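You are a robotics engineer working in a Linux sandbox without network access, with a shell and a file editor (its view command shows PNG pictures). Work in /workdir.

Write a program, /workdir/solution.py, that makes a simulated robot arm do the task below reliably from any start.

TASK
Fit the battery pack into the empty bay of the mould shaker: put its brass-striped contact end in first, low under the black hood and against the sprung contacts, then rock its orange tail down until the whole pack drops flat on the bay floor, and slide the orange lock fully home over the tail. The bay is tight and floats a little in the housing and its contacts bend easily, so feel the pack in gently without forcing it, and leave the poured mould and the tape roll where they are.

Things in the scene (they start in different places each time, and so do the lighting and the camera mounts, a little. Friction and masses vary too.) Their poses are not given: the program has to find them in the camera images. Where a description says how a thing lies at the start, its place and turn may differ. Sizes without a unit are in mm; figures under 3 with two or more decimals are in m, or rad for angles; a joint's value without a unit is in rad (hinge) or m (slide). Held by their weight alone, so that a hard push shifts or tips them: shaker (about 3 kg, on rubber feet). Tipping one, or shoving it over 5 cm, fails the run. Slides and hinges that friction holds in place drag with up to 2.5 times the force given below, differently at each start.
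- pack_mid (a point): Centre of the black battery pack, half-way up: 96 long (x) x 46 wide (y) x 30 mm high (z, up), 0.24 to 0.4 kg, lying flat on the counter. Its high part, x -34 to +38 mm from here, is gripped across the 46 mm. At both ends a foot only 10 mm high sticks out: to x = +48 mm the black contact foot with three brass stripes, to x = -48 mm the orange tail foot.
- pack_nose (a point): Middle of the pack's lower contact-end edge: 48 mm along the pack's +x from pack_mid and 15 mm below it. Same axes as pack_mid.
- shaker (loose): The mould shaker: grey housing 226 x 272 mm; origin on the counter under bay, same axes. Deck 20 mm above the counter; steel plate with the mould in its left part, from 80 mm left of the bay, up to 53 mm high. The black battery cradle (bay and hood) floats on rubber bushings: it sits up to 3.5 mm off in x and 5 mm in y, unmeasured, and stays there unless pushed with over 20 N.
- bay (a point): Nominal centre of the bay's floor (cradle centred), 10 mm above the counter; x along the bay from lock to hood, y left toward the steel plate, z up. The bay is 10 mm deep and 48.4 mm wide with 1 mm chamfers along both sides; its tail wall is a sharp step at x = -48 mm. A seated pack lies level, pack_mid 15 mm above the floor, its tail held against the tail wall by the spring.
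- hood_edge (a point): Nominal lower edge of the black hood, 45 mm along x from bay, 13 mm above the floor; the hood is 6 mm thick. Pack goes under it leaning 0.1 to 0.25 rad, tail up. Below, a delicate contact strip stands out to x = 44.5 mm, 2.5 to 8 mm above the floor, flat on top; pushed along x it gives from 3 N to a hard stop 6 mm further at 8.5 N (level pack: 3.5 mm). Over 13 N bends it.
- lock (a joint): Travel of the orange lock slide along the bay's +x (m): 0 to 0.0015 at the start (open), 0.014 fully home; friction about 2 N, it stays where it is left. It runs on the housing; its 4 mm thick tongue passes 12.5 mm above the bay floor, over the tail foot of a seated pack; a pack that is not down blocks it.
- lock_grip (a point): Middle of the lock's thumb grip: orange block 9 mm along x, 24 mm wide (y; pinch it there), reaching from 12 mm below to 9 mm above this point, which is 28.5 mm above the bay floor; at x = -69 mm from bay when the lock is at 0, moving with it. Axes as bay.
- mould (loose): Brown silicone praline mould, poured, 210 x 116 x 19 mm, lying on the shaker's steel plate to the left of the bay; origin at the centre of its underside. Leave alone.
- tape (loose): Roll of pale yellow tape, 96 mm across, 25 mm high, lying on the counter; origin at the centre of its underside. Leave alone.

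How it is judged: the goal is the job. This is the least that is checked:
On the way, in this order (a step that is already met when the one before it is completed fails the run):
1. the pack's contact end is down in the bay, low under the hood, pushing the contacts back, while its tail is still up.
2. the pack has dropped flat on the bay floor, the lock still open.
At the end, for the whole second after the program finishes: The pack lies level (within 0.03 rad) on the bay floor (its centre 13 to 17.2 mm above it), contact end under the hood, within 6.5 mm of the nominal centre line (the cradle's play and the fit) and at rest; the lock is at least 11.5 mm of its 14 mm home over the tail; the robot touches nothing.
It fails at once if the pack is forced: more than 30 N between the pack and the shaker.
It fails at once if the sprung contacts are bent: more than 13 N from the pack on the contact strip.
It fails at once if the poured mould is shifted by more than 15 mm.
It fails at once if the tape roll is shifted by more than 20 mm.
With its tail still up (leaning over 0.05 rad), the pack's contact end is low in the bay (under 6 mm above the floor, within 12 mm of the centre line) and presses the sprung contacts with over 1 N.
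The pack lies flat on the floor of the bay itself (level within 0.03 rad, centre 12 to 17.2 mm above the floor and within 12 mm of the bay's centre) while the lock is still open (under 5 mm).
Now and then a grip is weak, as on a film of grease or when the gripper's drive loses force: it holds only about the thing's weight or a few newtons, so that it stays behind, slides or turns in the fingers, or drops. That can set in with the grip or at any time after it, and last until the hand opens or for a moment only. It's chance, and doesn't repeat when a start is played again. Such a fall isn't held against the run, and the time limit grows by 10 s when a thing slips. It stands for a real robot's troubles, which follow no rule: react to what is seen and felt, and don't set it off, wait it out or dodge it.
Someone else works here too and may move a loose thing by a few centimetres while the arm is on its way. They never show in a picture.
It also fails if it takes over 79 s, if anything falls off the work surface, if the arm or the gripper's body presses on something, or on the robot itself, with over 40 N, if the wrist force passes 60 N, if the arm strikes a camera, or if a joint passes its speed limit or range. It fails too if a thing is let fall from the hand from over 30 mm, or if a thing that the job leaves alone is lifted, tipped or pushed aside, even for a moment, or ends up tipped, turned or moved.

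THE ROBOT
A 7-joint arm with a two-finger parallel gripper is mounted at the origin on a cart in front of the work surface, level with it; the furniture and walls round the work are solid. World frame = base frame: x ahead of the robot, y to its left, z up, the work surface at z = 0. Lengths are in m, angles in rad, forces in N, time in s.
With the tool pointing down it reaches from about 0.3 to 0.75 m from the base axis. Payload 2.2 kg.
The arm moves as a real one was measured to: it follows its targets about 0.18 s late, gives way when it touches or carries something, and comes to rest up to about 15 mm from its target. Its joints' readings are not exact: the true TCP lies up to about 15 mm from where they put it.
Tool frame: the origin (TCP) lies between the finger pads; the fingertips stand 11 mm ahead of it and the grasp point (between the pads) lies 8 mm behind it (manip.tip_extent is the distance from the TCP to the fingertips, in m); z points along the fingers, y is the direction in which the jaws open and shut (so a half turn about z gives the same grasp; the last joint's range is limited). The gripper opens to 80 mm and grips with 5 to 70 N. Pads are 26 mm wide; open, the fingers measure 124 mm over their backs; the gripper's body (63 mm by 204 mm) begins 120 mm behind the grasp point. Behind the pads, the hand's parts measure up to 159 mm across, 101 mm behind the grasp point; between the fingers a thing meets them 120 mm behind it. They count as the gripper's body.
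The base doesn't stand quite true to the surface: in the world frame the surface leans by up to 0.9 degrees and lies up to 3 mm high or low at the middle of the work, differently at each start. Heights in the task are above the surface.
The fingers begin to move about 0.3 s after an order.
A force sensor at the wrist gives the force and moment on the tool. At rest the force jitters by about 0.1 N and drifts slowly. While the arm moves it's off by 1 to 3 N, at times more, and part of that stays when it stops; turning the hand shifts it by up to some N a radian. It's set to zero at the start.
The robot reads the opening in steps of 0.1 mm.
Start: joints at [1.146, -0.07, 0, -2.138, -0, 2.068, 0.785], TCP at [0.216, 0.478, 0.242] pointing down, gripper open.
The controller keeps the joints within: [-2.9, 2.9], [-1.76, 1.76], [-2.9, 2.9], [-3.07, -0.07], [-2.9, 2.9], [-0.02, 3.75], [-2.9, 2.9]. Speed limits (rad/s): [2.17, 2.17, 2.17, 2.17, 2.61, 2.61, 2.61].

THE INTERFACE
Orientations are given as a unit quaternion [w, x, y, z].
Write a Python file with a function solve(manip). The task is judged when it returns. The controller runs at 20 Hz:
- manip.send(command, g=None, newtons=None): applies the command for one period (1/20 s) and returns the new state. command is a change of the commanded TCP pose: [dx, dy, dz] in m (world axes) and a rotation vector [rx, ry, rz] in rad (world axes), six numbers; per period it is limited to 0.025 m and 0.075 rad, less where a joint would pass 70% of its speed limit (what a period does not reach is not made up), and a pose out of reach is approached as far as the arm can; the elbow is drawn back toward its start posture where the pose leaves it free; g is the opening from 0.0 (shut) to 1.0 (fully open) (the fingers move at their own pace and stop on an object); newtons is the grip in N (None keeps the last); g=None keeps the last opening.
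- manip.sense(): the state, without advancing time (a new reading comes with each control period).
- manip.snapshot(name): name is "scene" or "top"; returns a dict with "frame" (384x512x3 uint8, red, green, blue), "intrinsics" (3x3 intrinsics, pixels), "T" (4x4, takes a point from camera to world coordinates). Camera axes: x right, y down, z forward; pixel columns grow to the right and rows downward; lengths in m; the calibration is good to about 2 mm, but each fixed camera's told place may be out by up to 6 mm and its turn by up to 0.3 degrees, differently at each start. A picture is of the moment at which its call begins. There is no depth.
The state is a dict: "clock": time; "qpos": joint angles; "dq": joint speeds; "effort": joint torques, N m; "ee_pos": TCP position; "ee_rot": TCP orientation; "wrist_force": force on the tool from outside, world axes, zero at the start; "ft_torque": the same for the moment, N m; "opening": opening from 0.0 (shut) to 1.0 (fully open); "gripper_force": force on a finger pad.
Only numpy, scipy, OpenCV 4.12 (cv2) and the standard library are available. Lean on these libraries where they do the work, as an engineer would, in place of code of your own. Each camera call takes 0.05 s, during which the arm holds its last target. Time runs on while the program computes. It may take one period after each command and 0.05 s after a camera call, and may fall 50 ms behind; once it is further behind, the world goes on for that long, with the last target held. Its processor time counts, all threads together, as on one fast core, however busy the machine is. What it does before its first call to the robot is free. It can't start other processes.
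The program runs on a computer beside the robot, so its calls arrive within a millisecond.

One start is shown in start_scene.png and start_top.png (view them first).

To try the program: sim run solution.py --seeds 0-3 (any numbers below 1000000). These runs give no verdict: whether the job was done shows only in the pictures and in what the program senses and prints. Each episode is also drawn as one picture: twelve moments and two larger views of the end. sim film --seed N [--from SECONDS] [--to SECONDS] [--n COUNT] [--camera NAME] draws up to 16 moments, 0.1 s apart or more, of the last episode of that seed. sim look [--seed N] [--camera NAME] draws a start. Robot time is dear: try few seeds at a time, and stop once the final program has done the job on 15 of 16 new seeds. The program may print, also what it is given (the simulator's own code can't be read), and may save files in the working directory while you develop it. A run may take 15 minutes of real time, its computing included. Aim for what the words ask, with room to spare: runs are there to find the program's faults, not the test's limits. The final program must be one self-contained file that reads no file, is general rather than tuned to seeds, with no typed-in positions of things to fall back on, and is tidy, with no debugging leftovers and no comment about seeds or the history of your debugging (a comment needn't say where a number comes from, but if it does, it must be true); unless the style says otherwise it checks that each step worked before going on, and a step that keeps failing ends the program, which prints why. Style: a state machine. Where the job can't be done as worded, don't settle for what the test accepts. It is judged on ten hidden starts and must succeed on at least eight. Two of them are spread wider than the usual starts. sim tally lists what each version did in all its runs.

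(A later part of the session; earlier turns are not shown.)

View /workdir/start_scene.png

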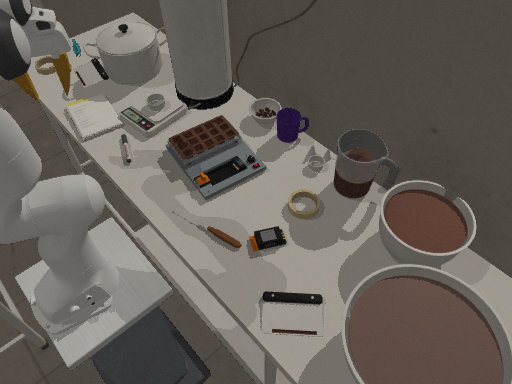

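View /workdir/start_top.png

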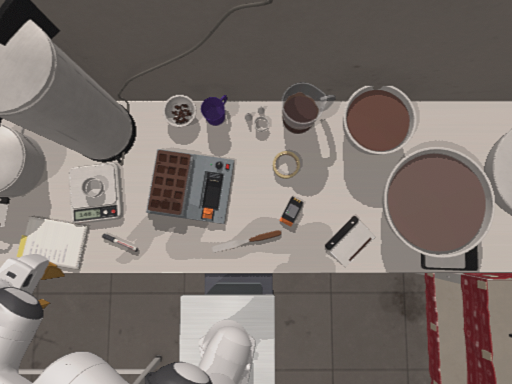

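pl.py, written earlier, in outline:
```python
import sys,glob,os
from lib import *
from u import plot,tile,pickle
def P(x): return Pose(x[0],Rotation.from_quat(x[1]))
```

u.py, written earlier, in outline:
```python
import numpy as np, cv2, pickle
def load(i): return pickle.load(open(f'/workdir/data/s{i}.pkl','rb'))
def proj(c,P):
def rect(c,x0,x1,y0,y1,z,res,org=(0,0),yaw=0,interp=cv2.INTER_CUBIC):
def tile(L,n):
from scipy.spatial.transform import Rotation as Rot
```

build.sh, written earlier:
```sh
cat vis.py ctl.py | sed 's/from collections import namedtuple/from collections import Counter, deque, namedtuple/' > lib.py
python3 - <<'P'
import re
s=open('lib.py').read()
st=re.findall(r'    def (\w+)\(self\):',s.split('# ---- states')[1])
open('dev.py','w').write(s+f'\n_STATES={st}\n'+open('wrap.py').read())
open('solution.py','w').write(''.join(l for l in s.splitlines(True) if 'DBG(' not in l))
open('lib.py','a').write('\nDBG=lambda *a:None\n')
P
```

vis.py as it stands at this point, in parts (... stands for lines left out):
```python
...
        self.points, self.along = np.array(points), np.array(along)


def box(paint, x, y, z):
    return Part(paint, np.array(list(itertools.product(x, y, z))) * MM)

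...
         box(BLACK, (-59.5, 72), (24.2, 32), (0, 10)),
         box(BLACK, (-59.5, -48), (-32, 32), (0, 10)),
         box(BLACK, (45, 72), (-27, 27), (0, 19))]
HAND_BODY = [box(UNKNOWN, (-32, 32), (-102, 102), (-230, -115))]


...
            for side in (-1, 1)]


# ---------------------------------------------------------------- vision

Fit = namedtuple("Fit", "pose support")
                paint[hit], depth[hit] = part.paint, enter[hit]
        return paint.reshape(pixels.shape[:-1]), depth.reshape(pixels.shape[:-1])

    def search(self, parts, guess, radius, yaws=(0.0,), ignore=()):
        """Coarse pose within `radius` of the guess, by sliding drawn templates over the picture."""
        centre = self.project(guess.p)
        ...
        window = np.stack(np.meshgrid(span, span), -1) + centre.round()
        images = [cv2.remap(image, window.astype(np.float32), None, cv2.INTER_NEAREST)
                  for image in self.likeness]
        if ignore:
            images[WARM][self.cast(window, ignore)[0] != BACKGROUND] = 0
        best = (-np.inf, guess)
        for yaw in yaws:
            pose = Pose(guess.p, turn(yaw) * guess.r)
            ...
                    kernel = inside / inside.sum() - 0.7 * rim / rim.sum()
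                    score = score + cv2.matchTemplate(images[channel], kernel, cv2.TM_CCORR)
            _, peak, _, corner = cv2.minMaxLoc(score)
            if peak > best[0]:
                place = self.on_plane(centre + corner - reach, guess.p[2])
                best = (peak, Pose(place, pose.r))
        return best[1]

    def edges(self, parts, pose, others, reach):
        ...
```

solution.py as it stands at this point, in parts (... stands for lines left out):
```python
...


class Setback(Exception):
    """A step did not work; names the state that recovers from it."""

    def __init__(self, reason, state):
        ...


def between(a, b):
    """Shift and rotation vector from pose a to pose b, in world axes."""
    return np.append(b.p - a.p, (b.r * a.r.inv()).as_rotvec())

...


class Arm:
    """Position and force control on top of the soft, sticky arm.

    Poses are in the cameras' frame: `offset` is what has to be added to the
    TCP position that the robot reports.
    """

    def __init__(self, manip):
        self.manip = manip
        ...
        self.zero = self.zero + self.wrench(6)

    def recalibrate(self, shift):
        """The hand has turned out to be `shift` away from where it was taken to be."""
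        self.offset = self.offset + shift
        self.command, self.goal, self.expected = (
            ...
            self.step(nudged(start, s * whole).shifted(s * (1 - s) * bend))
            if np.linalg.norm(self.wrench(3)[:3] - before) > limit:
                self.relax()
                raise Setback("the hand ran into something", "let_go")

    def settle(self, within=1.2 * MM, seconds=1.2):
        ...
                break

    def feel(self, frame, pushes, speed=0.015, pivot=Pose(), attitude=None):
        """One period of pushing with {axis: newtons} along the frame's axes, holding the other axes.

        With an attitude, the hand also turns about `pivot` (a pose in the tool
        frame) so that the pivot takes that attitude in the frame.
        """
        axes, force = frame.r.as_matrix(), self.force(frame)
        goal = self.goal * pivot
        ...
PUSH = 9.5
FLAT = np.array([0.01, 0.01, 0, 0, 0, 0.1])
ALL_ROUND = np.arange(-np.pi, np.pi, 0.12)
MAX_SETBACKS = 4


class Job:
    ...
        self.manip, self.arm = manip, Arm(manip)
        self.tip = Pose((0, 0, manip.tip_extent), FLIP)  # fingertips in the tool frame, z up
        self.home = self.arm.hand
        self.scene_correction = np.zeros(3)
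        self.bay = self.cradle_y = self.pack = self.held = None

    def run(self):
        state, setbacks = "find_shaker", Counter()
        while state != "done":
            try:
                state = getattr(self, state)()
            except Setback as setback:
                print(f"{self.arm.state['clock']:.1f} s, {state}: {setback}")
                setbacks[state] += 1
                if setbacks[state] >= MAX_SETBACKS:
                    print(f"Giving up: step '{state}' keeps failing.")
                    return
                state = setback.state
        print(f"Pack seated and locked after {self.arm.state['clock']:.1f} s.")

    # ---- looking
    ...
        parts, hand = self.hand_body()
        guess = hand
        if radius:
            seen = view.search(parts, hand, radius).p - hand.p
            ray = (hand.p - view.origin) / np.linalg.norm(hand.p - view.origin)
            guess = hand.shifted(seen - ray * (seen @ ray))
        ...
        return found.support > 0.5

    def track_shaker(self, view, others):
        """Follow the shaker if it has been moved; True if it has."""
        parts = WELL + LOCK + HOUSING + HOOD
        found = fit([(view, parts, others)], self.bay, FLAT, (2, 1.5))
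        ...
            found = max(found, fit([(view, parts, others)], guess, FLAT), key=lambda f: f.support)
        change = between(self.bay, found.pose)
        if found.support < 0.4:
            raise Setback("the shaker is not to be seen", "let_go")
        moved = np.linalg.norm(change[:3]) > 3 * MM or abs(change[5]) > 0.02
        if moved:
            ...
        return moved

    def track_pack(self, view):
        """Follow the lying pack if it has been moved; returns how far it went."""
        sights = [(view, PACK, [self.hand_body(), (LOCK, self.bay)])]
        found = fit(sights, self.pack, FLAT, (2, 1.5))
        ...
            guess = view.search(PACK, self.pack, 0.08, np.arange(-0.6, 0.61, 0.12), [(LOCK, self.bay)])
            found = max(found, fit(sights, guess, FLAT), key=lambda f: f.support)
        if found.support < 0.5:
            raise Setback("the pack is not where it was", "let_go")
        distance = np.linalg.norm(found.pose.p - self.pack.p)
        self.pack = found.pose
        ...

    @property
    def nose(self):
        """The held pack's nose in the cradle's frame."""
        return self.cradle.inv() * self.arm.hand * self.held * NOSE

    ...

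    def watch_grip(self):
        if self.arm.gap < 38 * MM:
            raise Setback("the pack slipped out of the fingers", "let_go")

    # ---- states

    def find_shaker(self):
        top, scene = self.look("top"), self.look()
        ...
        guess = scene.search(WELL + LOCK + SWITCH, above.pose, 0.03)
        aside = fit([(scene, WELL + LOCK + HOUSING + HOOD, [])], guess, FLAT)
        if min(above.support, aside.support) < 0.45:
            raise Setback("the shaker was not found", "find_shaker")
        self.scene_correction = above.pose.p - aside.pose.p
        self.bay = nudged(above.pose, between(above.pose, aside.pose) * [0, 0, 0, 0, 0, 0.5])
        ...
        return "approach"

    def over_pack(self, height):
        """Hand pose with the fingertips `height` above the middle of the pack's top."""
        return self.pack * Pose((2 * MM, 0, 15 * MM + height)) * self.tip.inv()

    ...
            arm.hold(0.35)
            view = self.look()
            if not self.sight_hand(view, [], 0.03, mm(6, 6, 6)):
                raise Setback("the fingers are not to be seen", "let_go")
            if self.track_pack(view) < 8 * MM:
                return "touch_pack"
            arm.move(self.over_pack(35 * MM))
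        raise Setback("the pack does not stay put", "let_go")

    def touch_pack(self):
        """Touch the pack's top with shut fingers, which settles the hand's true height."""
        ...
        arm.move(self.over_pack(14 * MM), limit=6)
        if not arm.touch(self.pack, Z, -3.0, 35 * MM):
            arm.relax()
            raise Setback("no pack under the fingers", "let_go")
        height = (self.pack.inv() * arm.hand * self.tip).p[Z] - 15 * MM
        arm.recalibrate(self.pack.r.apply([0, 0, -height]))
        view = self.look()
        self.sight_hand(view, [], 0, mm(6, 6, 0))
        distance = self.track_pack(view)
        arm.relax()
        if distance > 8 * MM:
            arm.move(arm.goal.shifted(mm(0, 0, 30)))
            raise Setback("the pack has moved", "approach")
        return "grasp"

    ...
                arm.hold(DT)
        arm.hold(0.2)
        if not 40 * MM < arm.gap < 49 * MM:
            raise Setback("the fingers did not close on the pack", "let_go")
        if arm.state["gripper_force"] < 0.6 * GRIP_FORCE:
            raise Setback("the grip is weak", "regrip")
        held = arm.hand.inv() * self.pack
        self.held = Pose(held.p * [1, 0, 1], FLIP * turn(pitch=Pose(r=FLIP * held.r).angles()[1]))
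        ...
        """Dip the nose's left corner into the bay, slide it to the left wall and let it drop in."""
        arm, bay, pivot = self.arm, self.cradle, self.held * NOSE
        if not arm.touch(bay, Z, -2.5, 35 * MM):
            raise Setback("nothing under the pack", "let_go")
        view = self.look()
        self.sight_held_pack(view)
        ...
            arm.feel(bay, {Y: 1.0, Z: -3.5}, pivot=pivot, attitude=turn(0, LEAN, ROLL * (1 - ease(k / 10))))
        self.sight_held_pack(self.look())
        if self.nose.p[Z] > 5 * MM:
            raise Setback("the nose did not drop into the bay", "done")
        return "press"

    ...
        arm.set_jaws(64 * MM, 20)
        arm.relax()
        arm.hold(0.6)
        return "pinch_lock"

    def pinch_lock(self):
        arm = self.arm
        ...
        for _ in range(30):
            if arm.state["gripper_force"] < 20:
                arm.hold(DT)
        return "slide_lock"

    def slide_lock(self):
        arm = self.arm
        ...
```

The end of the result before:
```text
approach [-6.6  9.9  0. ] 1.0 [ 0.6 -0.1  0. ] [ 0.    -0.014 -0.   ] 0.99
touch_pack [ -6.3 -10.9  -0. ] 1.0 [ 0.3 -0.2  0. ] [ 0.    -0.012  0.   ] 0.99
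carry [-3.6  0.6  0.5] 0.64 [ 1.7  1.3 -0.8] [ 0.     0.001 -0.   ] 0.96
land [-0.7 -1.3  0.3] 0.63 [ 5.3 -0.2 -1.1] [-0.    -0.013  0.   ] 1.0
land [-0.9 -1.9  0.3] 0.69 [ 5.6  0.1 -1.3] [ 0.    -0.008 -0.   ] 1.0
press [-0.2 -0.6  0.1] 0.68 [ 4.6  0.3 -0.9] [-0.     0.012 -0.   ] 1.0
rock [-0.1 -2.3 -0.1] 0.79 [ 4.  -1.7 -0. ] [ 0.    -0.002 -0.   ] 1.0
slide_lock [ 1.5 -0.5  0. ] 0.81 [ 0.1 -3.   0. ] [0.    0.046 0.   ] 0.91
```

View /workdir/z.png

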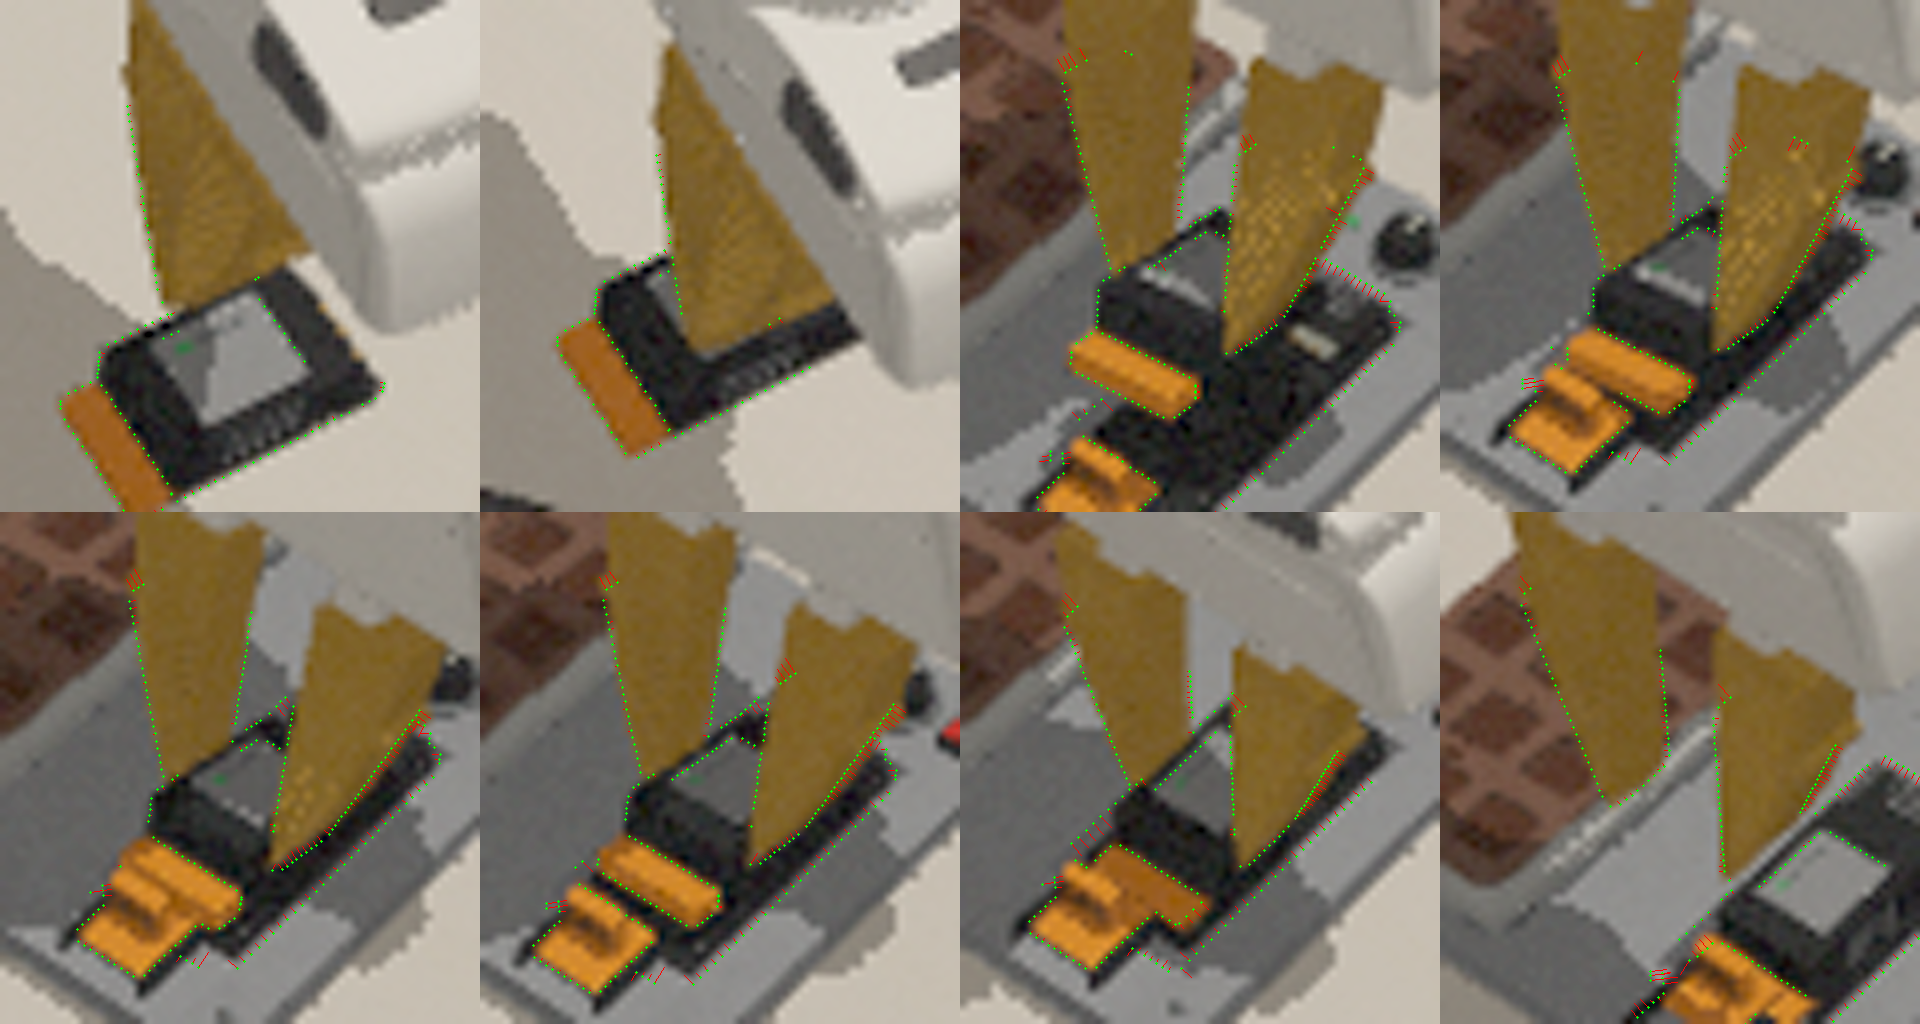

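```bash
cd /workdir; cat > t7.py <<'E'
from pl import *
log,_=get(sys.argv[1] if len(sys.argv)>1 else None)
log=[l for l in log if l['tag'] in('land','press','rock','release')];A=lambda k:np.array([l[k] for l in log])
bay=P(log[0]['bay']);out=[];Z0=P(log[0]['hand']).r.apply([0,0,1])
for l in log:
    H=P(l['hand']);z=H.r.apply([0,0,1]);w=np.r_[l['wrist_force'],l['ft_torque']]-log[0]['zero']
    r=(H*P(l['held'])*NOSE).p-(H.p-.2865*z);row=[]
    for k in(2.7,3.2):
        M=w[3:]-np.cross(r,w[:3])-k*np.cross(z-Z0,[0,0,-1]);row.append(bay.r.inv().apply(M))
    out.append(row)
out=np.array(out);from scipy.ndimage import uniform_filter1d as uf
N=[bay.inv()*P(l['hand'])*P(l['held'])*NOSE for l in log]
plot(A('clock'),[('tail N',uf(out[:,:,1]/.096,4,axis=0)),('Mx Mz',uf(out[:,0,[0,2]],4,axis=0)),('pitch',[n.angles()[1] for n in N]),('F',-bay.r.inv().apply(A('wrist_force')-log[0]['zero'][:3]))],list(A('tag')),H=250)
E
python3 t7.py
```

View /workdir/z.png

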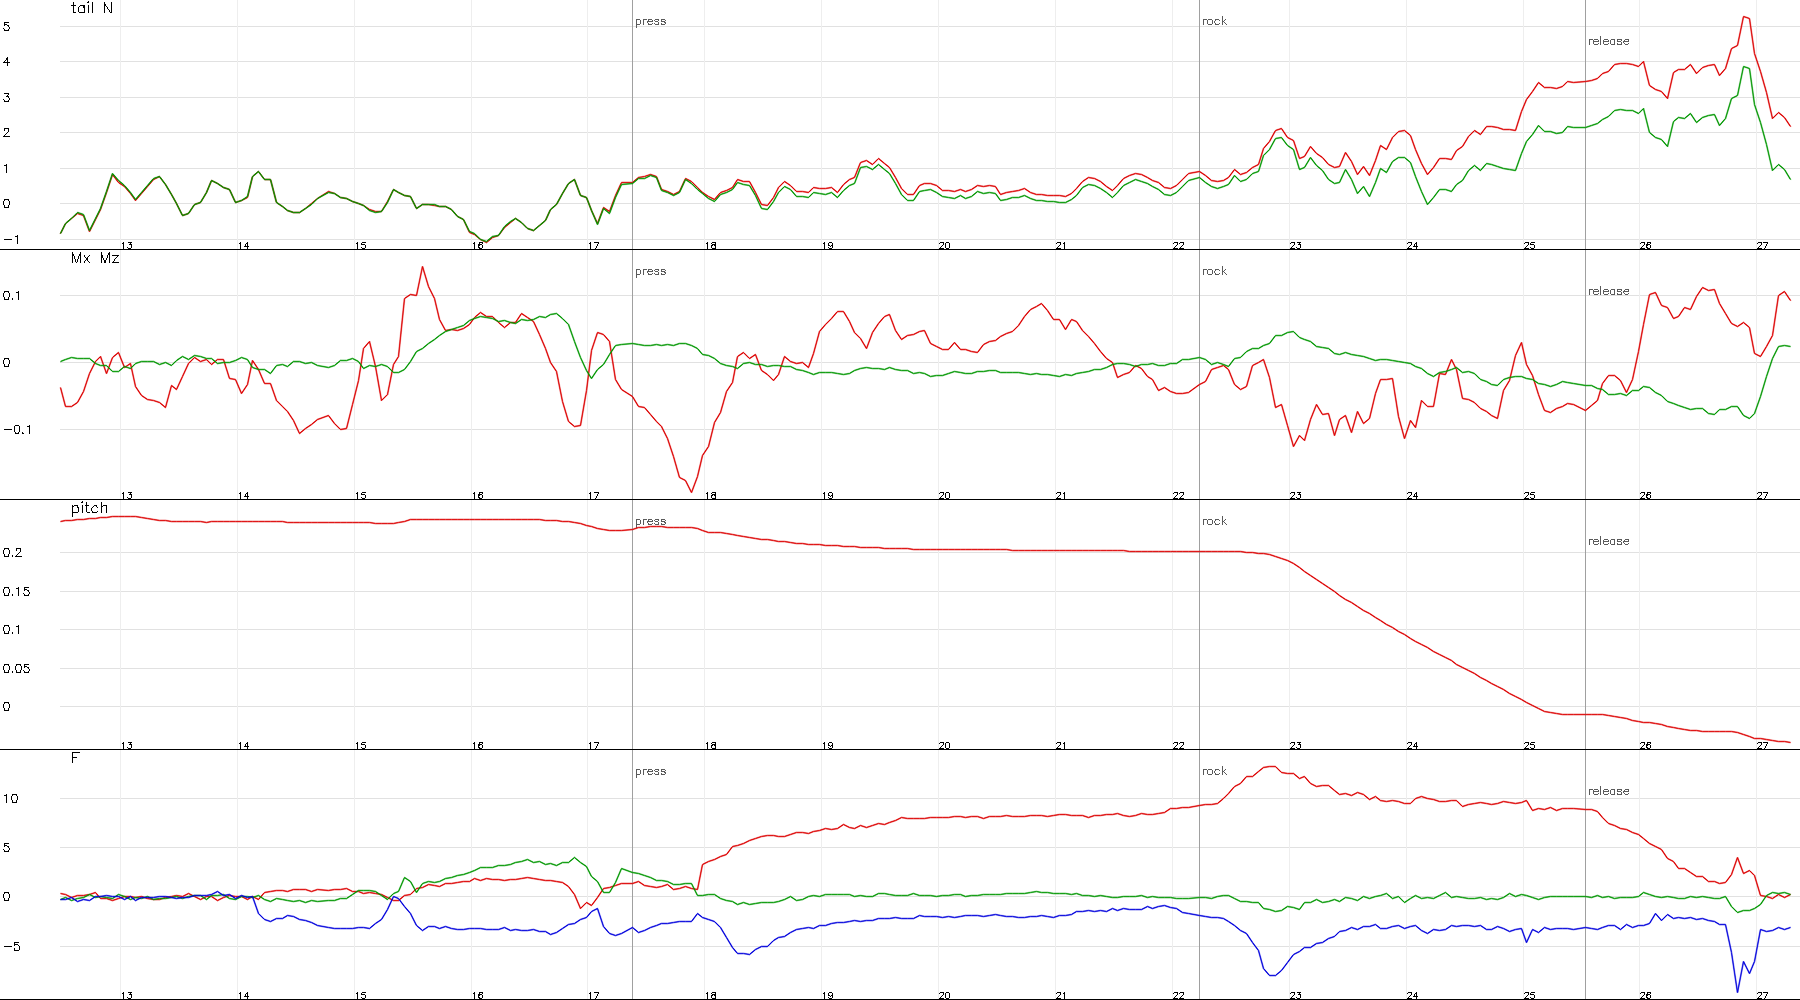

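```bash
cd /workdir; python3 - <<'E'
s=open('vis.py').read()
a=s.index("HAND_BODY =");b=s.index("# ---------------------------------------------------------------- vision")
s=s[:a]+'''PALM = [box(UNKNOWN, (-32, 32), (-102, 102), (-230, -115))]


def gripper(gap):
    """The hand in the tool frame: two wedge-shaped fingers, `gap` apart, below the palm."""
    half = gap / MM / 2
    sections = ((11, 4.0), (-70, 36.0))  # (z, thickness)
    fingers = [Part(AMBER, mm(*[(x, side * (half + back * thickness), z)
                                for x in (-14.5, 14.5) for back in (0, 1) for z, thickness in sections]))
               for side in (-1, 1)]
    return fingers + [box(UNKNOWN, (-17, 17), (-half - 38, half + 38), (-115, -66))] + PALM


'''+s[b:]
s=s.replace("def box(paint","def box(paint")
open('vis.py','w').write(s)
E
cat > ctl.py <<'E'


def best(fits):
    return max(fits, key=lambda found: found.support)


# ---------------------------------------------------------------- arm

DT = 0.05
MAX_OPENING = 80 * MM
MAX_TRIM = np.repeat([0.025, 0.12], 3)
X, Y, Z = range(3)


class Setback(Exception):
    """A step did not work; names the state that recovers from it."""

    def __init__(self, reason, state="let_go"):
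        super().__init__(reason)
        self.state = state


def between(a, b):
    """Shift and rotation vector from pose a to pose b, in world axes."""
    return np.append(b.p - a.p, (b.r * a.r.inv()).as_rotvec())


def nudged(pose, step):
    return Pose(pose.p + step[:3], Rotation.from_rotvec(step[3:]) * pose.r)


def ease(share):
    share = np.clip(share, 0, 1)
    return share * share * (3 - 2 * share)


def periods(seconds):
    return range(round(seconds / DT))


class Arm:
    """Position and force control on top of the soft, sticky arm.

    Poses are in the cameras' frame: `offset` is what has to be added to the
    TCP position that the robot reports. `trim` is what the command needs on
    top of the goal to overcome friction and load.
    """

    def __init__(self, manip):
        self.manip = manip
        self.state = manip.sense()
        self.offset, self.zero = np.zeros(3), np.zeros(3)
        self.command = self.goal = self.expected = self.hand
        self.trim, self.error = np.zeros(6), np.zeros(6)
        self.forces = deque([np.zeros(3)] * 8, maxlen=8)
        self.jaws = (1.0, 20.0)
        self.watch = None  # check to run after every period

    @property
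    def hand(self):
        return Pose(self.state["ee_pos"] + self.offset,
                    Rotation.from_quat(np.roll(self.state["ee_rot"], -1)))

    @property
    def gap(self):
        return self.state["opening"] * MAX_OPENING

    def force(self, frame=Pose(), count=2, ago=0):
        """Mean force that the hand puts on its surroundings, along the frame's axes."""
        readings = np.array(self.forces)[::-1][ago:ago + count]
        return frame.r.inv().apply(self.zero - readings.mean(0))

    def tare(self):
        self.zero = np.array(self.forces)[-5:].mean(0)

    def recalibrate(self, shift):
        """The hand has turned out to be `shift` away from where it was taken to be."""
        self.offset = self.offset + shift
        self.command, self.goal, self.expected = (
            pose.shifted(shift) for pose in (self.command, self.goal, self.expected))

    def send(self, command):
        delta = between(self.command, command)
        delta /= max(1, np.linalg.norm(delta[:3]) / 0.025, np.linalg.norm(delta[3:]) / 0.075)
        self.command = nudged(self.command, delta)
        self.state = self.manip.send(delta, *self.jaws)
        self.forces.append(np.array(self.state["wrist_force"]))
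        if self.watch:
            self.watch()

    def step(self, goal, soft=np.zeros((3, 3))):
        """One period toward `goal`; `soft` projects onto directions left to force control."""
        self.expected = nudged(self.expected, 0.27 * between(self.expected, self.goal))
        lag = np.linalg.norm(between(self.expected, self.goal)[:3])
        error = between(self.hand, self.expected)
        change = 0.45 * (error - self.error) + 0.17 * error / (1 + (lag / 0.01) ** 2)
        change[:3] -= soft @ change[:3]
        self.goal, self.error = goal, error
        self.trim = np.clip(self.trim + change, -MAX_TRIM, MAX_TRIM)
        self.send(nudged(goal, self.trim))

    def relax(self, seconds=0.0):
        """Stay where the hand is and let any push die away."""
        hand = self.hand
        push, fading = between(hand, self.command), periods(seconds)
        self.goal = self.expected = hand
        self.trim, self.error = np.zeros(6), np.zeros(6)
        for k in fading:
            self.send(nudged(hand, push * (1 - (k + 1) / len(fading))))

    def hold(self, seconds, until=lambda: False):
        for _ in periods(seconds):
            if until():
                break
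            self.step(self.goal)

    def settle(self, within):
        def there():
            miss = between(self.hand, self.goal)
            return np.linalg.norm(miss[:3]) < within and np.linalg.norm(miss[3:]) < 10 * within

        self.hold(0.2)
        self.hold(1.2, there)

    def set_jaws(self, gap, newtons=20.0):
        self.jaws = (gap / MAX_OPENING, newtons)

    def open(self, gap):
        self.set_jaws(gap)
        self.hold(1.5, lambda: self.gap > gap - 3 * MM)

    def close(self, newtons):
        self.set_jaws(0, newtons)
        self.hold(1.2, lambda: self.state["gripper_force"] > 0.8 * newtons)
        self.hold(0.2)

    def move(self, goal, speed=0.25, via=None, limit=15.0):
        """Smooth move, bent toward `via`; stops if the force changes by `limit`."""
        start, whole = self.goal, between(self.goal, goal)
        bend = np.zeros(3) if via is None else 2 * via - start.p - goal.p
        length = np.linalg.norm(whole[:3]) + 0.3 * np.linalg.norm(bend)
        steps = periods(max(length / speed, np.linalg.norm(whole[3:]) / 0.6, 4 * np.sqrt(length), 0.2))
        before = self.force(count=3)
        for k in steps:
            s = ease((k + 1) / len(steps))
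            self.step(nudged(start, s * whole).shifted(s * (1 - s) * bend))
            if np.linalg.norm(self.force(count=3) - before) > limit:
                raise Setback("the hand ran into something")

    def feel(self, frame, pushes, speed=0.015, pivot=Pose(), attitude=None):
        """One period of pushing with {axis: newtons} along the frame's axes, holding the other axes.

        With an attitude, the hand also turns about `pivot` (a pose in the tool
        frame) so that the pivot takes that attitude in the frame.
        """
        axes, force = frame.r.as_matrix(), self.force(frame)
        rise = force - self.force(frame, ago=1)
        goal = self.goal * pivot
        for axis, newtons in pushes.items():
            advance = np.clip(0.006 * (newtons - force[axis]), -speed, speed) * DT
            goal = goal.shifted(axes[:, axis] * (advance - 0.0005 * rise[axis]))
        if attitude is not None:
            goal = Pose(goal.p, frame.r * attitude)
        soft = axes[:, list(pushes)]
        self.step(goal * pivot.inv(), soft @ soft.T)

    def touch(self, frame, axis, newtons, travel, speed=0.022, also=()):
        """Advance along an axis until stopped with `newtons`; False if nothing is met within `travel`."""
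        sign = np.sign(newtons)
        direction, start = sign * frame.r.as_matrix()[:, axis], self.hand.p
        gone = [0.0] * 3
        for _ in periods(travel / speed + 3):
            self.feel(frame, {axis: newtons + 1.5 * sign, **dict(also)}, speed)
            gone.append((self.hand.p - start) @ direction)
            if self.force(frame, 3)[axis] / newtons > 1 and gone[-1] - gone[-4] < 1.5 * speed * DT:
                return True
            if gone[-1] > travel:
                break
        return False


# ---------------------------------------------------------------- the job

FLIP = turn(roll=np.pi)
NOSE = Pose(mm(48, 0, -15))  # in the pack's frame
OPEN_GAP = 64 * MM
GRIP_DEPTH = 16 * MM  # fingertips below the pack's top
GRIP_FORCE = 50.0
PACK_WEIGHT = 3.1  # N, middle of its range
LANDING = mm(35, -6, 0)  # nose in the cradle: short of the hood, its left corner well inside the bay
LANDING_LEAN, LANDING_ROLL = 0.245, -0.1
ENTRY_LEAN = 0.21
PUSH = 9.0  # N: the contacts are fully back at 8.5 N and bend at 13 N
ON_A_LEVEL = np.array([0.01, 0.01, 0, 0, 0, 0.1])  # spread of a thing that can only slide and turn
ALL_ROUND = np.arange(-np.pi, np.pi, 0.12)
MAX_SETBACKS = 4


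class Job:
    """State machine: each state is a method that returns the name of the next, or raises Setback."""

    def __init__(self, manip):
        self.manip, self.arm = manip, Arm(manip)
        self.tips = Pose((0, 0, manip.tip_extent), FLIP)  # in the tool frame, z up
        self.home = self.arm.hand
        self.scene_correction = np.zeros(3)
        self.bay = self.cradle_y = None
        self.pack = None  # where it last lay
        self.held = None  # the pack in the tool frame
        self.lock_travel = 0.0
        self.push = PUSH
        self.setbacks = Counter()

    def run(self):
        state = "find_shaker"
        while state != "done":
            try:
                state = getattr(self, state)()
            except Setback as setback:
                print(f"{self.arm.state['clock']:.1f} s, {state}: {setback}")
                self.setbacks[state] += 1
                if self.setbacks[state] >= MAX_SETBACKS:
                    print(f"Giving up: step '{state}' keeps failing.")
                    self.arm.watch = None
                    self.arm.relax(0.4)
                    return
                state = setback.state
        print(f"Pack seated and locked after {self.arm.state['clock']:.1f} s.")

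    # ---- where things are

    @property
    def cradle(self):
        return self.bay * Pose((0, self.cradle_y, 0))

    @property
    def lock(self):
        return self.bay * Pose((self.lock_travel, 0, 0))

    @property
    def nose(self):
        """The held pack's nose in the cradle's frame."""
        return self.cradle.inv() * self.arm.hand * self.held * NOSE

    def nose_in_bay(self, pack):
        nose = self.cradle.inv() * pack * NOSE
        yaw, _, roll = nose.angles()
        return bool(np.all(np.abs(nose.p - mm(40, 0, 0)) < mm(16, 5, 5)) and abs(yaw) < 0.08 and abs(roll) < 0.12)

    def seated(self, pack, lean):
        return self.nose_in_bay(pack) and abs((self.bay.inv() * pack).angles()[1]) < lean

    def hand_for_nose(self, place, attitude):
        return self.cradle * Pose(place, attitude) * (self.held * NOSE).inv()

    def over_pack(self, height, yaw=0.0):
        """Hand pose with the fingertips `height` above the middle of the pack's top."""
        return self.pack * Pose((2 * MM, 0, 15 * MM + height), turn(yaw)) * self.tips.inv()

    def yaw_for_view(self, eye):
        """Least turn from the pack's heading at which the palm does not hide the fingertips from `eye`."""
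        away = -self.pack.inv().at(eye)
        heading = np.arctan2(away[Y], away[X])
        return np.clip(0, heading - 0.55, heading + 0.55)

    # ---- looking

    def look(self, camera="scene"):
        return View(self.manip.snapshot(camera), self.scene_correction * (camera == "scene"))

    def hand_body(self):
        return gripper(self.arm.gap), self.arm.hand

    def shaker_bodies(self):
        return [(LOCK, self.lock), (WALLS, self.cradle)]

    def sight_hand(self, view, others, spread, radius=0.0):
        """Correct the arm's offset by where the fingers are seen; False if they are not."""
        parts, hand = self.hand_body()
        guess = hand
        if radius:
            seen = view.search(parts[:2], hand, radius, hidden_by=[(parts[2:], hand)]).p - hand.p
            ray = (hand.p - view.origin) / np.linalg.norm(hand.p - view.origin)
            guess = hand.shifted(seen - ray * (seen @ ray))
        found = fit([(view, parts, others)], guess, np.append(spread, [0, 0, 0]))
        DBG('hand', found.pose.p - hand.p, found.support)
        if found.support > 0.5:
            self.arm.recalibrate(found.pose.p - hand.p)
        return found.support > 0.5

    def track_shaker(self, view, others):
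        """Follow the shaker if it has been moved; True if it has."""
        sights = [(view, WELL + HOUSING + HOOD + LOCK, others)]
        found = fit(sights, self.bay, ON_A_LEVEL, (2, 1.5))
        if found.support < 0.7:
            guess = view.search(WELL + LOCK + SWITCH, self.bay, 0.08, np.arange(-0.4, 0.41, 0.08), others)
            found = best([found, fit(sights, guess, ON_A_LEVEL)])
        change = between(self.bay, found.pose)
        DBG('shaker', change[:3], change[5], found.support)
        if found.support < 0.4:
            raise Setback("the shaker is not to be seen")
        moved = np.linalg.norm(change[:3]) > 3 * MM or abs(change[5]) > 0.02
        if moved:
            self.bay = found.pose
        return moved

    def track_pack(self, view):
        """Follow the lying pack if it has been moved; returns how far it went."""
        sights = [(view, PACK, [self.hand_body(), *self.shaker_bodies()])]
        found = fit(sights, self.pack, ON_A_LEVEL, (2, 1.5))
        if found.support < 0.75:
            guess = view.search(PACK, self.pack, 0.08, np.arange(-0.6, 0.61, 0.12),
                                [self.hand_body(), (LOCK, self.lock)])
            found = best([found, fit(sights, guess, ON_A_LEVEL)])
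        DBG('pack', found.pose.p - self.pack.p, between(self.pack, found.pose)[5], found.support)
        if found.support < 0.55:
            raise Setback("the pack is not where it was")
        distance = np.linalg.norm(found.pose.p - self.pack.p)
        self.pack = found.pose
        return distance

    def sight_held_pack(self, view):
        """Fit of the pack in the hand, where it can have slid along the pads and turned between them."""
        pack = self.arm.hand * self.held
        sights = [(view, PACK, [self.hand_body(), *self.shaker_bodies()])]
        spread = [0.005, 0.001, 0.005, 0, 0.1, 0]
        found = fit(sights, pack, spread)
        if found.support < 0.8:
            found = best([found] + [fit(sights, pack * Pose(mm(0, 0, -4), turn(pitch=pitch)), spread)
                                    for pitch in (-0.25, 0, 0.25)])
        DBG('held', (pack.inv() * found.pose).p, (pack.inv() * found.pose).angles(), found.support)
        return found

    def confirm_hold(self):
        """Make sure by sight that the pack has not shifted in the fingers."""
        found = self.sight_held_pack(self.look())
        slip = between(self.arm.hand * self.held, found.pose)
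        if found.support < 0.55 or np.linalg.norm(slip[:3]) > 7 * MM or np.linalg.norm(slip[3:]) > 0.06:
            raise Setback("the pack has shifted in the fingers")

    # ---- checks that run every period while the pack is held

    def watch_carrying(self):
        if self.arm.gap < 38 * MM:
            raise Setback("the pack slipped out of the fingers")

    def watch_fitting(self):
        self.watch_carrying()
        if self.arm.state["gripper_force"] < 0.5 * GRIP_FORCE:
            raise Setback("the grip has gone weak")
        if self.nose.p[X] > 60 * MM or self.nose.p[Z] < -8 * MM:
            raise Setback("the fingers are sliding over the pack")

    # ---- states

    def find_shaker(self):
        """Locate the shaker in both cameras and make them agree on it."""
        top, scene = self.look("top"), self.look()
        guess = top.search(CRADLE + LOCK + SWITCH, Pose(WORK_CENTRE + mm(0, 0, 10)), WORK_RADIUS, ALL_ROUND)
        guess = fit([(top, CRADLE + LOCK + HOUSING, [])], guess, ON_A_LEVEL).pose
        above = fit([(top, LOCK + HOUSING, [(CRADLE, guess)])], guess, ON_A_LEVEL)
        guess = scene.search(WELL + LOCK + SWITCH, above.pose, 0.03)
        aside = fit([(scene, WELL + HOUSING + HOOD + LOCK, [])], guess, ON_A_LEVEL)
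        if min(above.support, aside.support) < 0.45:
            raise Setback("the shaker was not found", "find_shaker")
        self.scene_correction = above.pose.p - aside.pose.p
        self.bay = nudged(above.pose, between(above.pose, aside.pose) * [0, 0, 0, 0, 0, 0.5])
        cradle = fit([(top, CRADLE, [(LOCK + HOUSING, above.pose)])], above.pose, [0, 0.005, 0, 0, 0, 0])
        self.cradle_y = np.clip((above.pose.inv() * cradle.pose).p[Y], -5 * MM, 5 * MM)
        DBG('bay', self.bay.p, self.bay.angles()[0], self.cradle_y, above.support, aside.support)
        return "find_pack"

    def find_pack(self):
        """Locate the pack in both cameras: flat on the counter or, after a slip, any way on the shaker."""
        top, scene = self.look("top"), self.look()
        self.track_shaker(scene, [])
        guess = top.search(PACK, Pose(WORK_CENTRE + mm(0, 0, 15)), WORK_RADIUS, ALL_ROUND,
                           [(LOCK, self.lock), (SWITCH, self.bay)])
        sights = [(view, PACK, self.shaker_bodies()) for view in (top, scene)]
        guess = fit(sights[:1], guess, ON_A_LEVEL).pose
        found = fit(sights, guess, [0.01, 0.01, 0.005, 0, 0, 0.1])
        if found.support < 0.85 or found.pose.p[Z] > 22 * MM:
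            guesses = [Pose(top.on_plane(top.project(guess.p), height), guess.r * turn(pitch=pitch))
                       for height, pitch in ((0.022, 0), (0.033, 0), (0.033, 0.2), (0.045, 0), (0.045, 0.2))]
            found = best([found] + [fit(sights, guess, [0.01, 0.01, 0.01, 0.2, 0.2, 0.1], (3, 3, 2, 1.5, 1.5))
                                    for guess in guesses])
        DBG('found', found.pose.p, found.pose.angles(), found.support, (self.cradle.inv() * found.pose * NOSE).p)
        if found.support < 0.55:
            raise Setback("the pack was not found the right way up", "find_pack")
        self.pack, self.eye = found.pose, scene.origin
        return "approach"

    def approach(self):
        """Hover over the pack with shut fingers and see where fingers and pack are now."""
        arm = self.arm
        arm.set_jaws(0)
        for _ in range(3):
            goal = self.over_pack(40 * MM, self.yaw_for_view(self.eye))
            arm.move(goal, 0.32, via=np.append(goal.p[:2], max(arm.hand.p[Z], goal.p[Z])))
            arm.hold(0.35)
            view = self.look()
            if not self.sight_hand(view, [], mm(6, 6, 6), radius=0.035):
                raise Setback("the fingers are not to be seen")
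            if self.track_pack(view) < 8 * MM:
                return "touch_pack"
        raise Setback("the pack does not stay put")

    def touch_pack(self):
        """Touch the pack's top, which settles the hand's true height; press it home if it is in the bay."""
        arm, seated = self.arm, self.seated(self.pack, 0.07)
        arm.move(self.over_pack(28 * MM, self.yaw_for_view(self.eye)), limit=8)
        arm.hold(0.2)
        arm.tare()
        if not arm.touch(self.pack, Z, -8.0 if seated else -2.8, 50 * MM, 0.025):
            raise Setback("no pack under the fingers")
        height = (self.pack.inv() * arm.hand * self.tips).p[Z] - 15 * MM
        DBG('touch', height)
        arm.recalibrate(self.pack.r.apply([0, 0, -height]))
        view = self.look()
        self.sight_hand(view, [(PACK, self.pack)], mm(6, 6, 0), radius=0.0)
        DBG('offset', arm.offset)
        arm.relax()
        arm.move(arm.goal.shifted(self.pack.r.apply(mm(0, 0, 6))))
        if self.track_pack(view) > 8 * MM:
            raise Setback("the pack has moved", "approach")
        return "pinch_lock" if seated else "grasp"

    def grasp(self):
        arm = self.arm
        arm.set_jaws(OPEN_GAP)
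        arm.move(self.over_pack(6 * MM))
        arm.open(OPEN_GAP)
        arm.move(self.over_pack(-GRIP_DEPTH), 0.025, limit=8)
        arm.settle(1.2 * MM)
        arm.tare()
        arm.close(GRIP_FORCE)
        if not 40 * MM < arm.gap < 49 * MM:
            raise Setback("the fingers did not close on the pack")
        if arm.state["gripper_force"] < 0.5 * GRIP_FORCE:
            raise Setback("the grip is weak", "regrip")
        # The pads centre the pack and square it up, but leave its lean as it is.
        held = arm.hand.inv() * self.pack
        self.held = Pose(held.p * [1, 0, 1], FLIP * turn(pitch=(FLIP * held.r).as_euler("ZYX")[1]))
        DBG('inhand', held.p, (FLIP * held.r).as_rotvec(), arm.gap)
        return "raise_tail" if self.nose_in_bay(self.pack) else "lift"

    def regrip(self):
        self.arm.open(OPEN_GAP)
        self.track_pack(self.look())
        self.arm.move(self.arm.goal.shifted(self.pack.r.apply([0, 0, GRIP_DEPTH])))
        return "grasp"

    def lift(self):
        arm = self.arm
        arm.watch = self.watch_carrying
        beyond_mould = self.bay.inv().at(self.pack.p)[Y] > 50 * MM
        arm.move(arm.goal.shifted(mm(0, 0, 80 if beyond_mould else 50)), limit=18)
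        DBG('weight', arm.force(count=5))
        return "carry"

    def carry(self):
        """Bring the pack over the bay, leaning and rolled, and see how it lines up."""
        arm, attitude = self.arm, turn(0, LANDING_LEAN, LANDING_ROLL)
        misses = self.setbacks["land"]
        landing = LANDING + mm((0, -4, 4)[misses % 3], -2 * misses, 0)
        for _ in range(3):
            arm.move(self.hand_for_nose(landing + mm(0, 0, 48), attitude), 0.2)
            arm.hold(0.35)
            view = self.look()
            if not self.track_shaker(view, [self.hand_body(), (PACK, arm.hand * self.held)]):
                break
        else:
            raise Setback("the shaker does not stay put", "put_back")
        self.sight_hand(view, [(PACK, arm.hand * self.held)], mm(3, 3, 3))
        found = self.sight_held_pack(view)
        held = arm.hand.inv() * found.pose
        slip = between(self.held, held)
        if found.support < 0.6 or np.linalg.norm(slip[:3]) > 9 * MM or np.linalg.norm(slip[3:]) > 0.25:
            raise Setback("the pack has shifted in the fingers", "put_back")
        self.held = held if np.linalg.norm(slip[3:]) > 0.035 else Pose(held.p, self.held.r)
        arm.move(self.hand_for_nose(landing + mm(0, 0, 25), attitude), limit=10)
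        arm.settle(2 * MM)
        arm.hold(0.2)
        arm.tare()
        return "land"

    def land(self):
        """Dip the nose's left corner into the bay, slide it to the left wall and let the nose drop in."""
        arm, bay, pivot = self.arm, self.cradle, self.held * NOSE
        if not arm.touch(bay, Z, -2.5, 35 * MM):
            raise Setback("nothing under the pack")
        arm.watch = self.watch_fitting
        first_height = self.nose.p[Z]
        DBG('first', self.nose.p, self.nose.angles())
        at_wall = arm.touch(bay, Y, 3.2, 18 * MM, 0.012, also={Z: -3.0})
        DBG('wall', self.nose.p, self.nose.angles())
        if at_wall:
            for k in periods(1.0):
                arm.feel(bay, {Y: 1.0, Z: -3.0}, pivot=pivot,
                         attitude=turn(0, LANDING_LEAN, LANDING_ROLL * (1 - ease(k * DT / 0.75))))
        DBG('floor', self.nose.p, self.nose.angles())
        self.confirm_hold()
        height = self.nose.p[Z]
        if not at_wall or height > 7 * MM or (height > 4.5 * MM and first_height - height < 4 * MM):
            raise Setback("the nose did not drop into the bay", "lift_off")
        arm.recalibrate(mm(0, 0, -1) * height / MM)
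        return "press"

    def lift_off(self):
        arm = self.arm
        arm.watch = self.watch_carrying
        arm.relax(0.3)
        arm.move(arm.goal.shifted(self.bay.r.apply(mm(-2, 0, 25))))
        return "carry"

    def raise_tail(self):
        """With the nose already in the bay, lean the pack up again and ease off the contacts."""
        arm, bay, pivot = self.arm, self.cradle, self.held * NOSE
        if self.setbacks and arm.watch is None:
            arm.zero[Z] -= PACK_WEIGHT
        arm.watch = self.watch_fitting
        start = self.nose.angles()
        for k in periods(2.5):
            attitude = start + ease(k * DT / 2.0) * (np.array([0, ENTRY_LEAN, 0]) - start)
            arm.feel(bay, {X: 2.0, Y: 0, Z: -2.0}, 0.02, pivot, turn(*attitude))
        self.confirm_hold()
        return "press"

    def press(self):
        """Slide the nose under the hood until the contacts are pushed right back."""
        arm, bay, pivot = self.arm, self.cradle, self.held * NOSE
        lean = (bay.inv() * arm.goal * pivot).angles()[1]
        for k in periods(8):
            attitude = turn(0, lean + (ENTRY_LEAN - lean) * ease(k * DT))
            arm.feel(bay, {X: self.push + 0.5, Y: 0, Z: -2.0}, 0.012, pivot, attitude)
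            if arm.force(bay, 4)[X] > self.push:
                break
        else:
            raise Setback("the contacts were not felt")
        DBG('pressed', self.nose.p, self.nose.angles())
        self.confirm_hold()
        if self.nose.p[X] < 41 * MM:
            raise Setback("the nose is stuck short of the contacts", "lift_off")
        return "rock"

    def rock(self):
        """Lower the tail about the nose, slowing whenever the push strays from what it should be."""
        arm, bay, pivot = self.arm, self.cradle, self.held * NOSE
        push, lean, rate, floor = self.push - 0.5, ENTRY_LEAN, 0.0, self.nose.p[Z]
        for _ in periods(12):
            force = arm.force(bay, 3)
            stray = max(abs(force[X] - push), 0.5 * (-force[Z] - 2.5))
            rate = min(rate + 0.04 * DT, 0.08 * np.clip(2 - stray / 0.9, 0.05, 1))
            lean = max(lean - rate * DT, -0.012)
            arm.feel(bay, {X: push, Y: 0, Z: -2.5}, 0.02, pivot, turn(0, lean))
            if self.nose.angles()[1] < -0.003 or self.nose.p[Z] > floor + 3.5 * MM:
                break
        DBG('rocked', self.nose.p, self.nose.angles())
        found = self.sight_held_pack(self.look())
        if found.support < 0.55 or not self.seated(found.pose, 0.05):
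            self.push = min(self.push + 0.7, PUSH + 1.4)
            caught = self.nose.angles()[1] > 0.04
            raise Setback("the tail did not go down", "raise_tail" if caught else "let_go")
        self.pack = found.pose
        return "release"

    def release(self):
        arm = self.arm
        arm.watch = self.held = None
        arm.relax(0.9)
        arm.open(OPEN_GAP)
        arm.relax()
        self.sight_hand(self.look(), [(PACK, self.pack), *self.shaker_bodies()], mm(3, 3, 1))
        return "pinch_lock"

    def pinch_lock(self):
        arm = self.arm
        arm.open(OPEN_GAP)
        goal = self.lock * Pose(mm(-71, 0, 23)) * self.tips.inv()
        arm.move(goal, 0.1, via=np.append(goal.p[:2], max(arm.hand.p[Z], goal.p[Z] + 10 * MM)), limit=10)
        arm.set_jaws(36 * MM)
        arm.settle(1.5 * MM)
        arm.hold(1.0, lambda: arm.gap < 38 * MM)
        arm.tare()
        arm.close(25)
        DBG('lockgap', arm.gap)
        if not 17 * MM < arm.gap < 28 * MM:
            raise Setback("the fingers did not close on the lock's grip", "inspect")
        return "slide_lock"

    def slide_lock(self):
        arm, start = self.arm, self.arm.hand.p
        stopped = arm.touch(self.bay, X, 8.0, 18 * MM - self.lock_travel, 0.015, also={Y: 0})
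        travel = self.lock_travel + self.bay.r.inv().apply(arm.hand.p - start)[X]
        DBG('lock', stopped, travel)
        arm.relax(0.4)
        if stopped and travel < 10 * MM:
            arm.touch(self.bay, X, -7.0, travel + 2 * MM, 0.015, also={Y: 0})
            self.lock_travel = 0.0
            raise Setback("the pack blocks the lock")
        return "inspect"

    def inspect(self):
        """Draw the hand back and see that the pack lies flat and the lock is home."""
        arm = self.arm
        arm.open(44 * MM)
        arm.move(arm.goal.shifted(mm(0, 0, 70)))
        arm.hold(0.3)
        view, hand = self.look(), self.hand_body()
        others = [hand, (PACK, self.pack), (WALLS, self.cradle)]
        lock = best([fit([(view, LOCK, others)], self.bay * Pose((x, 0, 0)), [0.005, 0.001, 0, 0, 0, 0], (2, 1.5))
                     for x in mm(0, 7, 14)])
        self.lock_travel = self.bay.inv().at(lock.pose.p)[X]
        pack = fit([(view, PACK, [hand, *self.shaker_bodies()])], self.cradle * Pose(mm(0, 0, 15)),
                   [0.004, 0.002, 0.002, 0, 0.03, 0])
        DBG('final', self.lock_travel, lock.support, (self.cradle.inv() * pack.pose).p, pack.pose.angles()[1], pack.support)
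        if self.lock_travel < 11.5 * MM:
            raise Setback("the lock is not home", "pinch_lock")
        if pack.support < 0.5 or not self.seated(pack.pose, 0.07):
            raise Setback("the pack does not look seated")
        return "done"

    def put_back(self):
        """Return the pack to above where it was picked up."""
        self.arm.move(self.over_pack(45 * MM), 0.2)
        return "let_go"

    def let_go(self):
        """Set down whatever is in the hand and clear the cameras' view for a fresh look."""
        arm = self.arm
        arm.watch = None
        arm.relax(0.4)
        if self.held is not None and arm.gap > 38 * MM:
            arm.touch(Pose(), Z, -2.5, 90 * MM, 0.03)
            arm.relax(0.2)
        self.held = None
        if arm.gap > 10 * MM:
            arm.open(OPEN_GAP)
        arm.move(arm.goal.shifted(arm.hand.r.apply(mm(0, 0, -50))))
        arm.move(self.home, 0.32, via=np.append(arm.hand.p[:2], self.home.p[Z]))
        return "find_pack"


def solve(manip):
    Job(manip).run()
E
python3 - <<'E'
s=open('ctl.py').read()
s=s.replace("MAX_SETBACKS = 4\n","WORK_CENTRE, WORK_RADIUS = np.array([0.5, 0, 0]), 0.5  # searched: all that the arm reaches ahead\nMAX_SETBACKS = 4\n")
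s=s.replace("arm.recalibrate(mm(0, 0, -1) * height / MM)","arm.recalibrate(np.array([0, 0, -height]))")
s=s.replace("mm(6, 6, 0), radius=0.0)","mm(6, 6, 0))")
s=s.replace("""        if self.setbacks and arm.watch is None:
            arm.zero[Z] -= PACK_WEIGHT
""","")
s=s.replace("""        return "raise_tail" if self.nose_in_bay(self.pack) else "lift"
""","""        arm.zero[Z] -= PACK_WEIGHT
        return "raise_tail" if self.nose_in_bay(self.pack) else "lift"
""")
s=s.replace("self.scene_correction = np.zeros(3)\n","self.scene_correction, self.eye = np.zeros(3), None\n")
s=s.replace("self.yaw_for_view(self.eye)","self.yaw_for_view()").replace("def yaw_for_view(self, eye):","def yaw_for_view(self):").replace("at(eye)","at(self.eye)").replace("hide the fingertips from `eye`.","hide the fingertips.")
open('ctl.py','w').write(s)
s=open('vis.py').read()
s=s.replace("yaws=(0.0,), ignore=()):","yaws=(0.0,), hidden_by=()):")
s=s.replace("""        if ignore:
            images[WARM][self.cast(window, ignore)[0] != BACKGROUND] = 0
""","""        if hidden_by:
            hidden = self.cast(window, hidden_by)[0] != BACKGROUND
            images[WARM][hidden] = 0
""")
s=s.replace("best = (-np.inf, guess)","top = (-np.inf, guess)").replace("if peak > best[0]","if peak > top[0]").replace("best = (peak,","top = (peak,").replace("return best[1]","return top[1]")
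open('vis.py','w').write(s)
s=open('ctl.py').read()
s=s.replace("view.search(parts[:2], hand, radius, hidden_by=[(parts[2:], hand)])","view.search(parts, hand, radius)")
open('ctl.py','w').write(s)
E
sh build.sh; cat > t8.py <<'E'
import lib,time
from lib import *
from u import load
lib.DBG=lambda t,*a:print(t,*[np.round(v*1e3,1) if isinstance(v,np.ndarray) else round(float(v),3) for v in a],end=' | ') if t!='shaker' else 0
class M:
    tip_extent=.011
    def __init__(s,d): s.d=d
    def sense(s): return s.d['s']
    def snapshot(s,n): return s.d[n]
for i in range(12):
    j=Job(M(load(i)));t=time.process_time();j.find_shaker();j.find_pack();print('%.2f'%(time.process_time()-t),'%.2f'%j.yaw_for_view())
E
OMP_NUM_THREADS=1 python3 t8.py
```

```text
bay [493.2  13.1  10. ] -0.179 -0.001 0.963 0.8 | found [ 592.9 -170.2   11.1] [-158.7    0.     0. ] 0.979 [ 178.7 -161.   -13.9] | 0.79 0.35
bay [516.3 -42.9  10. ] 0.183 -0.003 0.993 0.97 | found [ 454.5 -353.8   13.9] [-219.    0.    0.] 0.962 [ -73.2 -310.   -11.1] | 0.63 0.31
bay [527.  -1.  10.] -0.145 -0.003 0.792 0.938 | found [ 562.9 -144.6   11.1] [-301.    0.    0.] 0.986 [ 103.6 -141.1  -13.9] | 0.62 0.54
bay [558.3 -66.1  10. ] 0.047 -0.003 0.965 0.97 | found [ 593.8 -190.9   14.8] [-165.5    0.     0. ] 0.972 [  76.5 -133.2  -10.2] | 0.62 0.31
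bay [510.9 -63.1  10. ] -0.146 0.0 0.979 0.977 | found [ 457.3 -267.8   14.7] [249.9   0.    0. ] 0.943 [  21.1 -192.1  -10.3] | 0.63 0.00
bay [545.2  21.4  10. ] -0.072 -0.005 1.0 0.936 | found [ 535.3 -131.5   11.4] [24.7  0.   0. ] 0.94 [  49.  -144.1  -13.6] | 0.58 0.23
bay [498.7 -65.9  10. ] -0.032 -0.001 0.896 0.994 | found [ 609.  -272.4   10.8] [322.8   0.    0. ] 1.0 [ 161.9 -184.9  -14.2] | 0.61 0.00
bay [541.5  47.3  10. ] -0.091 0.005 0.924 0.965 | found [ 454.3 -174.7   10.2] [-17.   0.   0.] 0.978 [ -18.9 -230.4  -14.8] | 0.67 0.31
bay [534.7  79.3  10. ] 0.122 0.005 0.993 0.988 | found [ 579.4 -208.    15.1] [-148.    0.    0.] 0.993 [  55.8 -308.4   -9.9] | 0.64 0.27
bay [525.6   6.6  10. ] 0.117 0.001 0.875 0.982 | found [ 619.  -239.8   12.3] [-336.4    0.     0. ] 0.993 [ 107.1 -278.1  -12.7] | 0.86 0.40
bay [513.5  11.1  10. ] -0.125 0.005 1.0 0.977 | found [ 399.3 -288.2    9.9] [-270.    0.    0.] 0.993 [ -28.6 -323.   -15.1] | 0.62 0.50
bay [486.1 -85.5  10. ] -0.17 -0.0 0.799 0.884 | found [ 481.9 -327.5   14.9] [127.2   0.    0. ] 0.985 [  82.7 -224.8  -10.1] | 0.63 0.00
```

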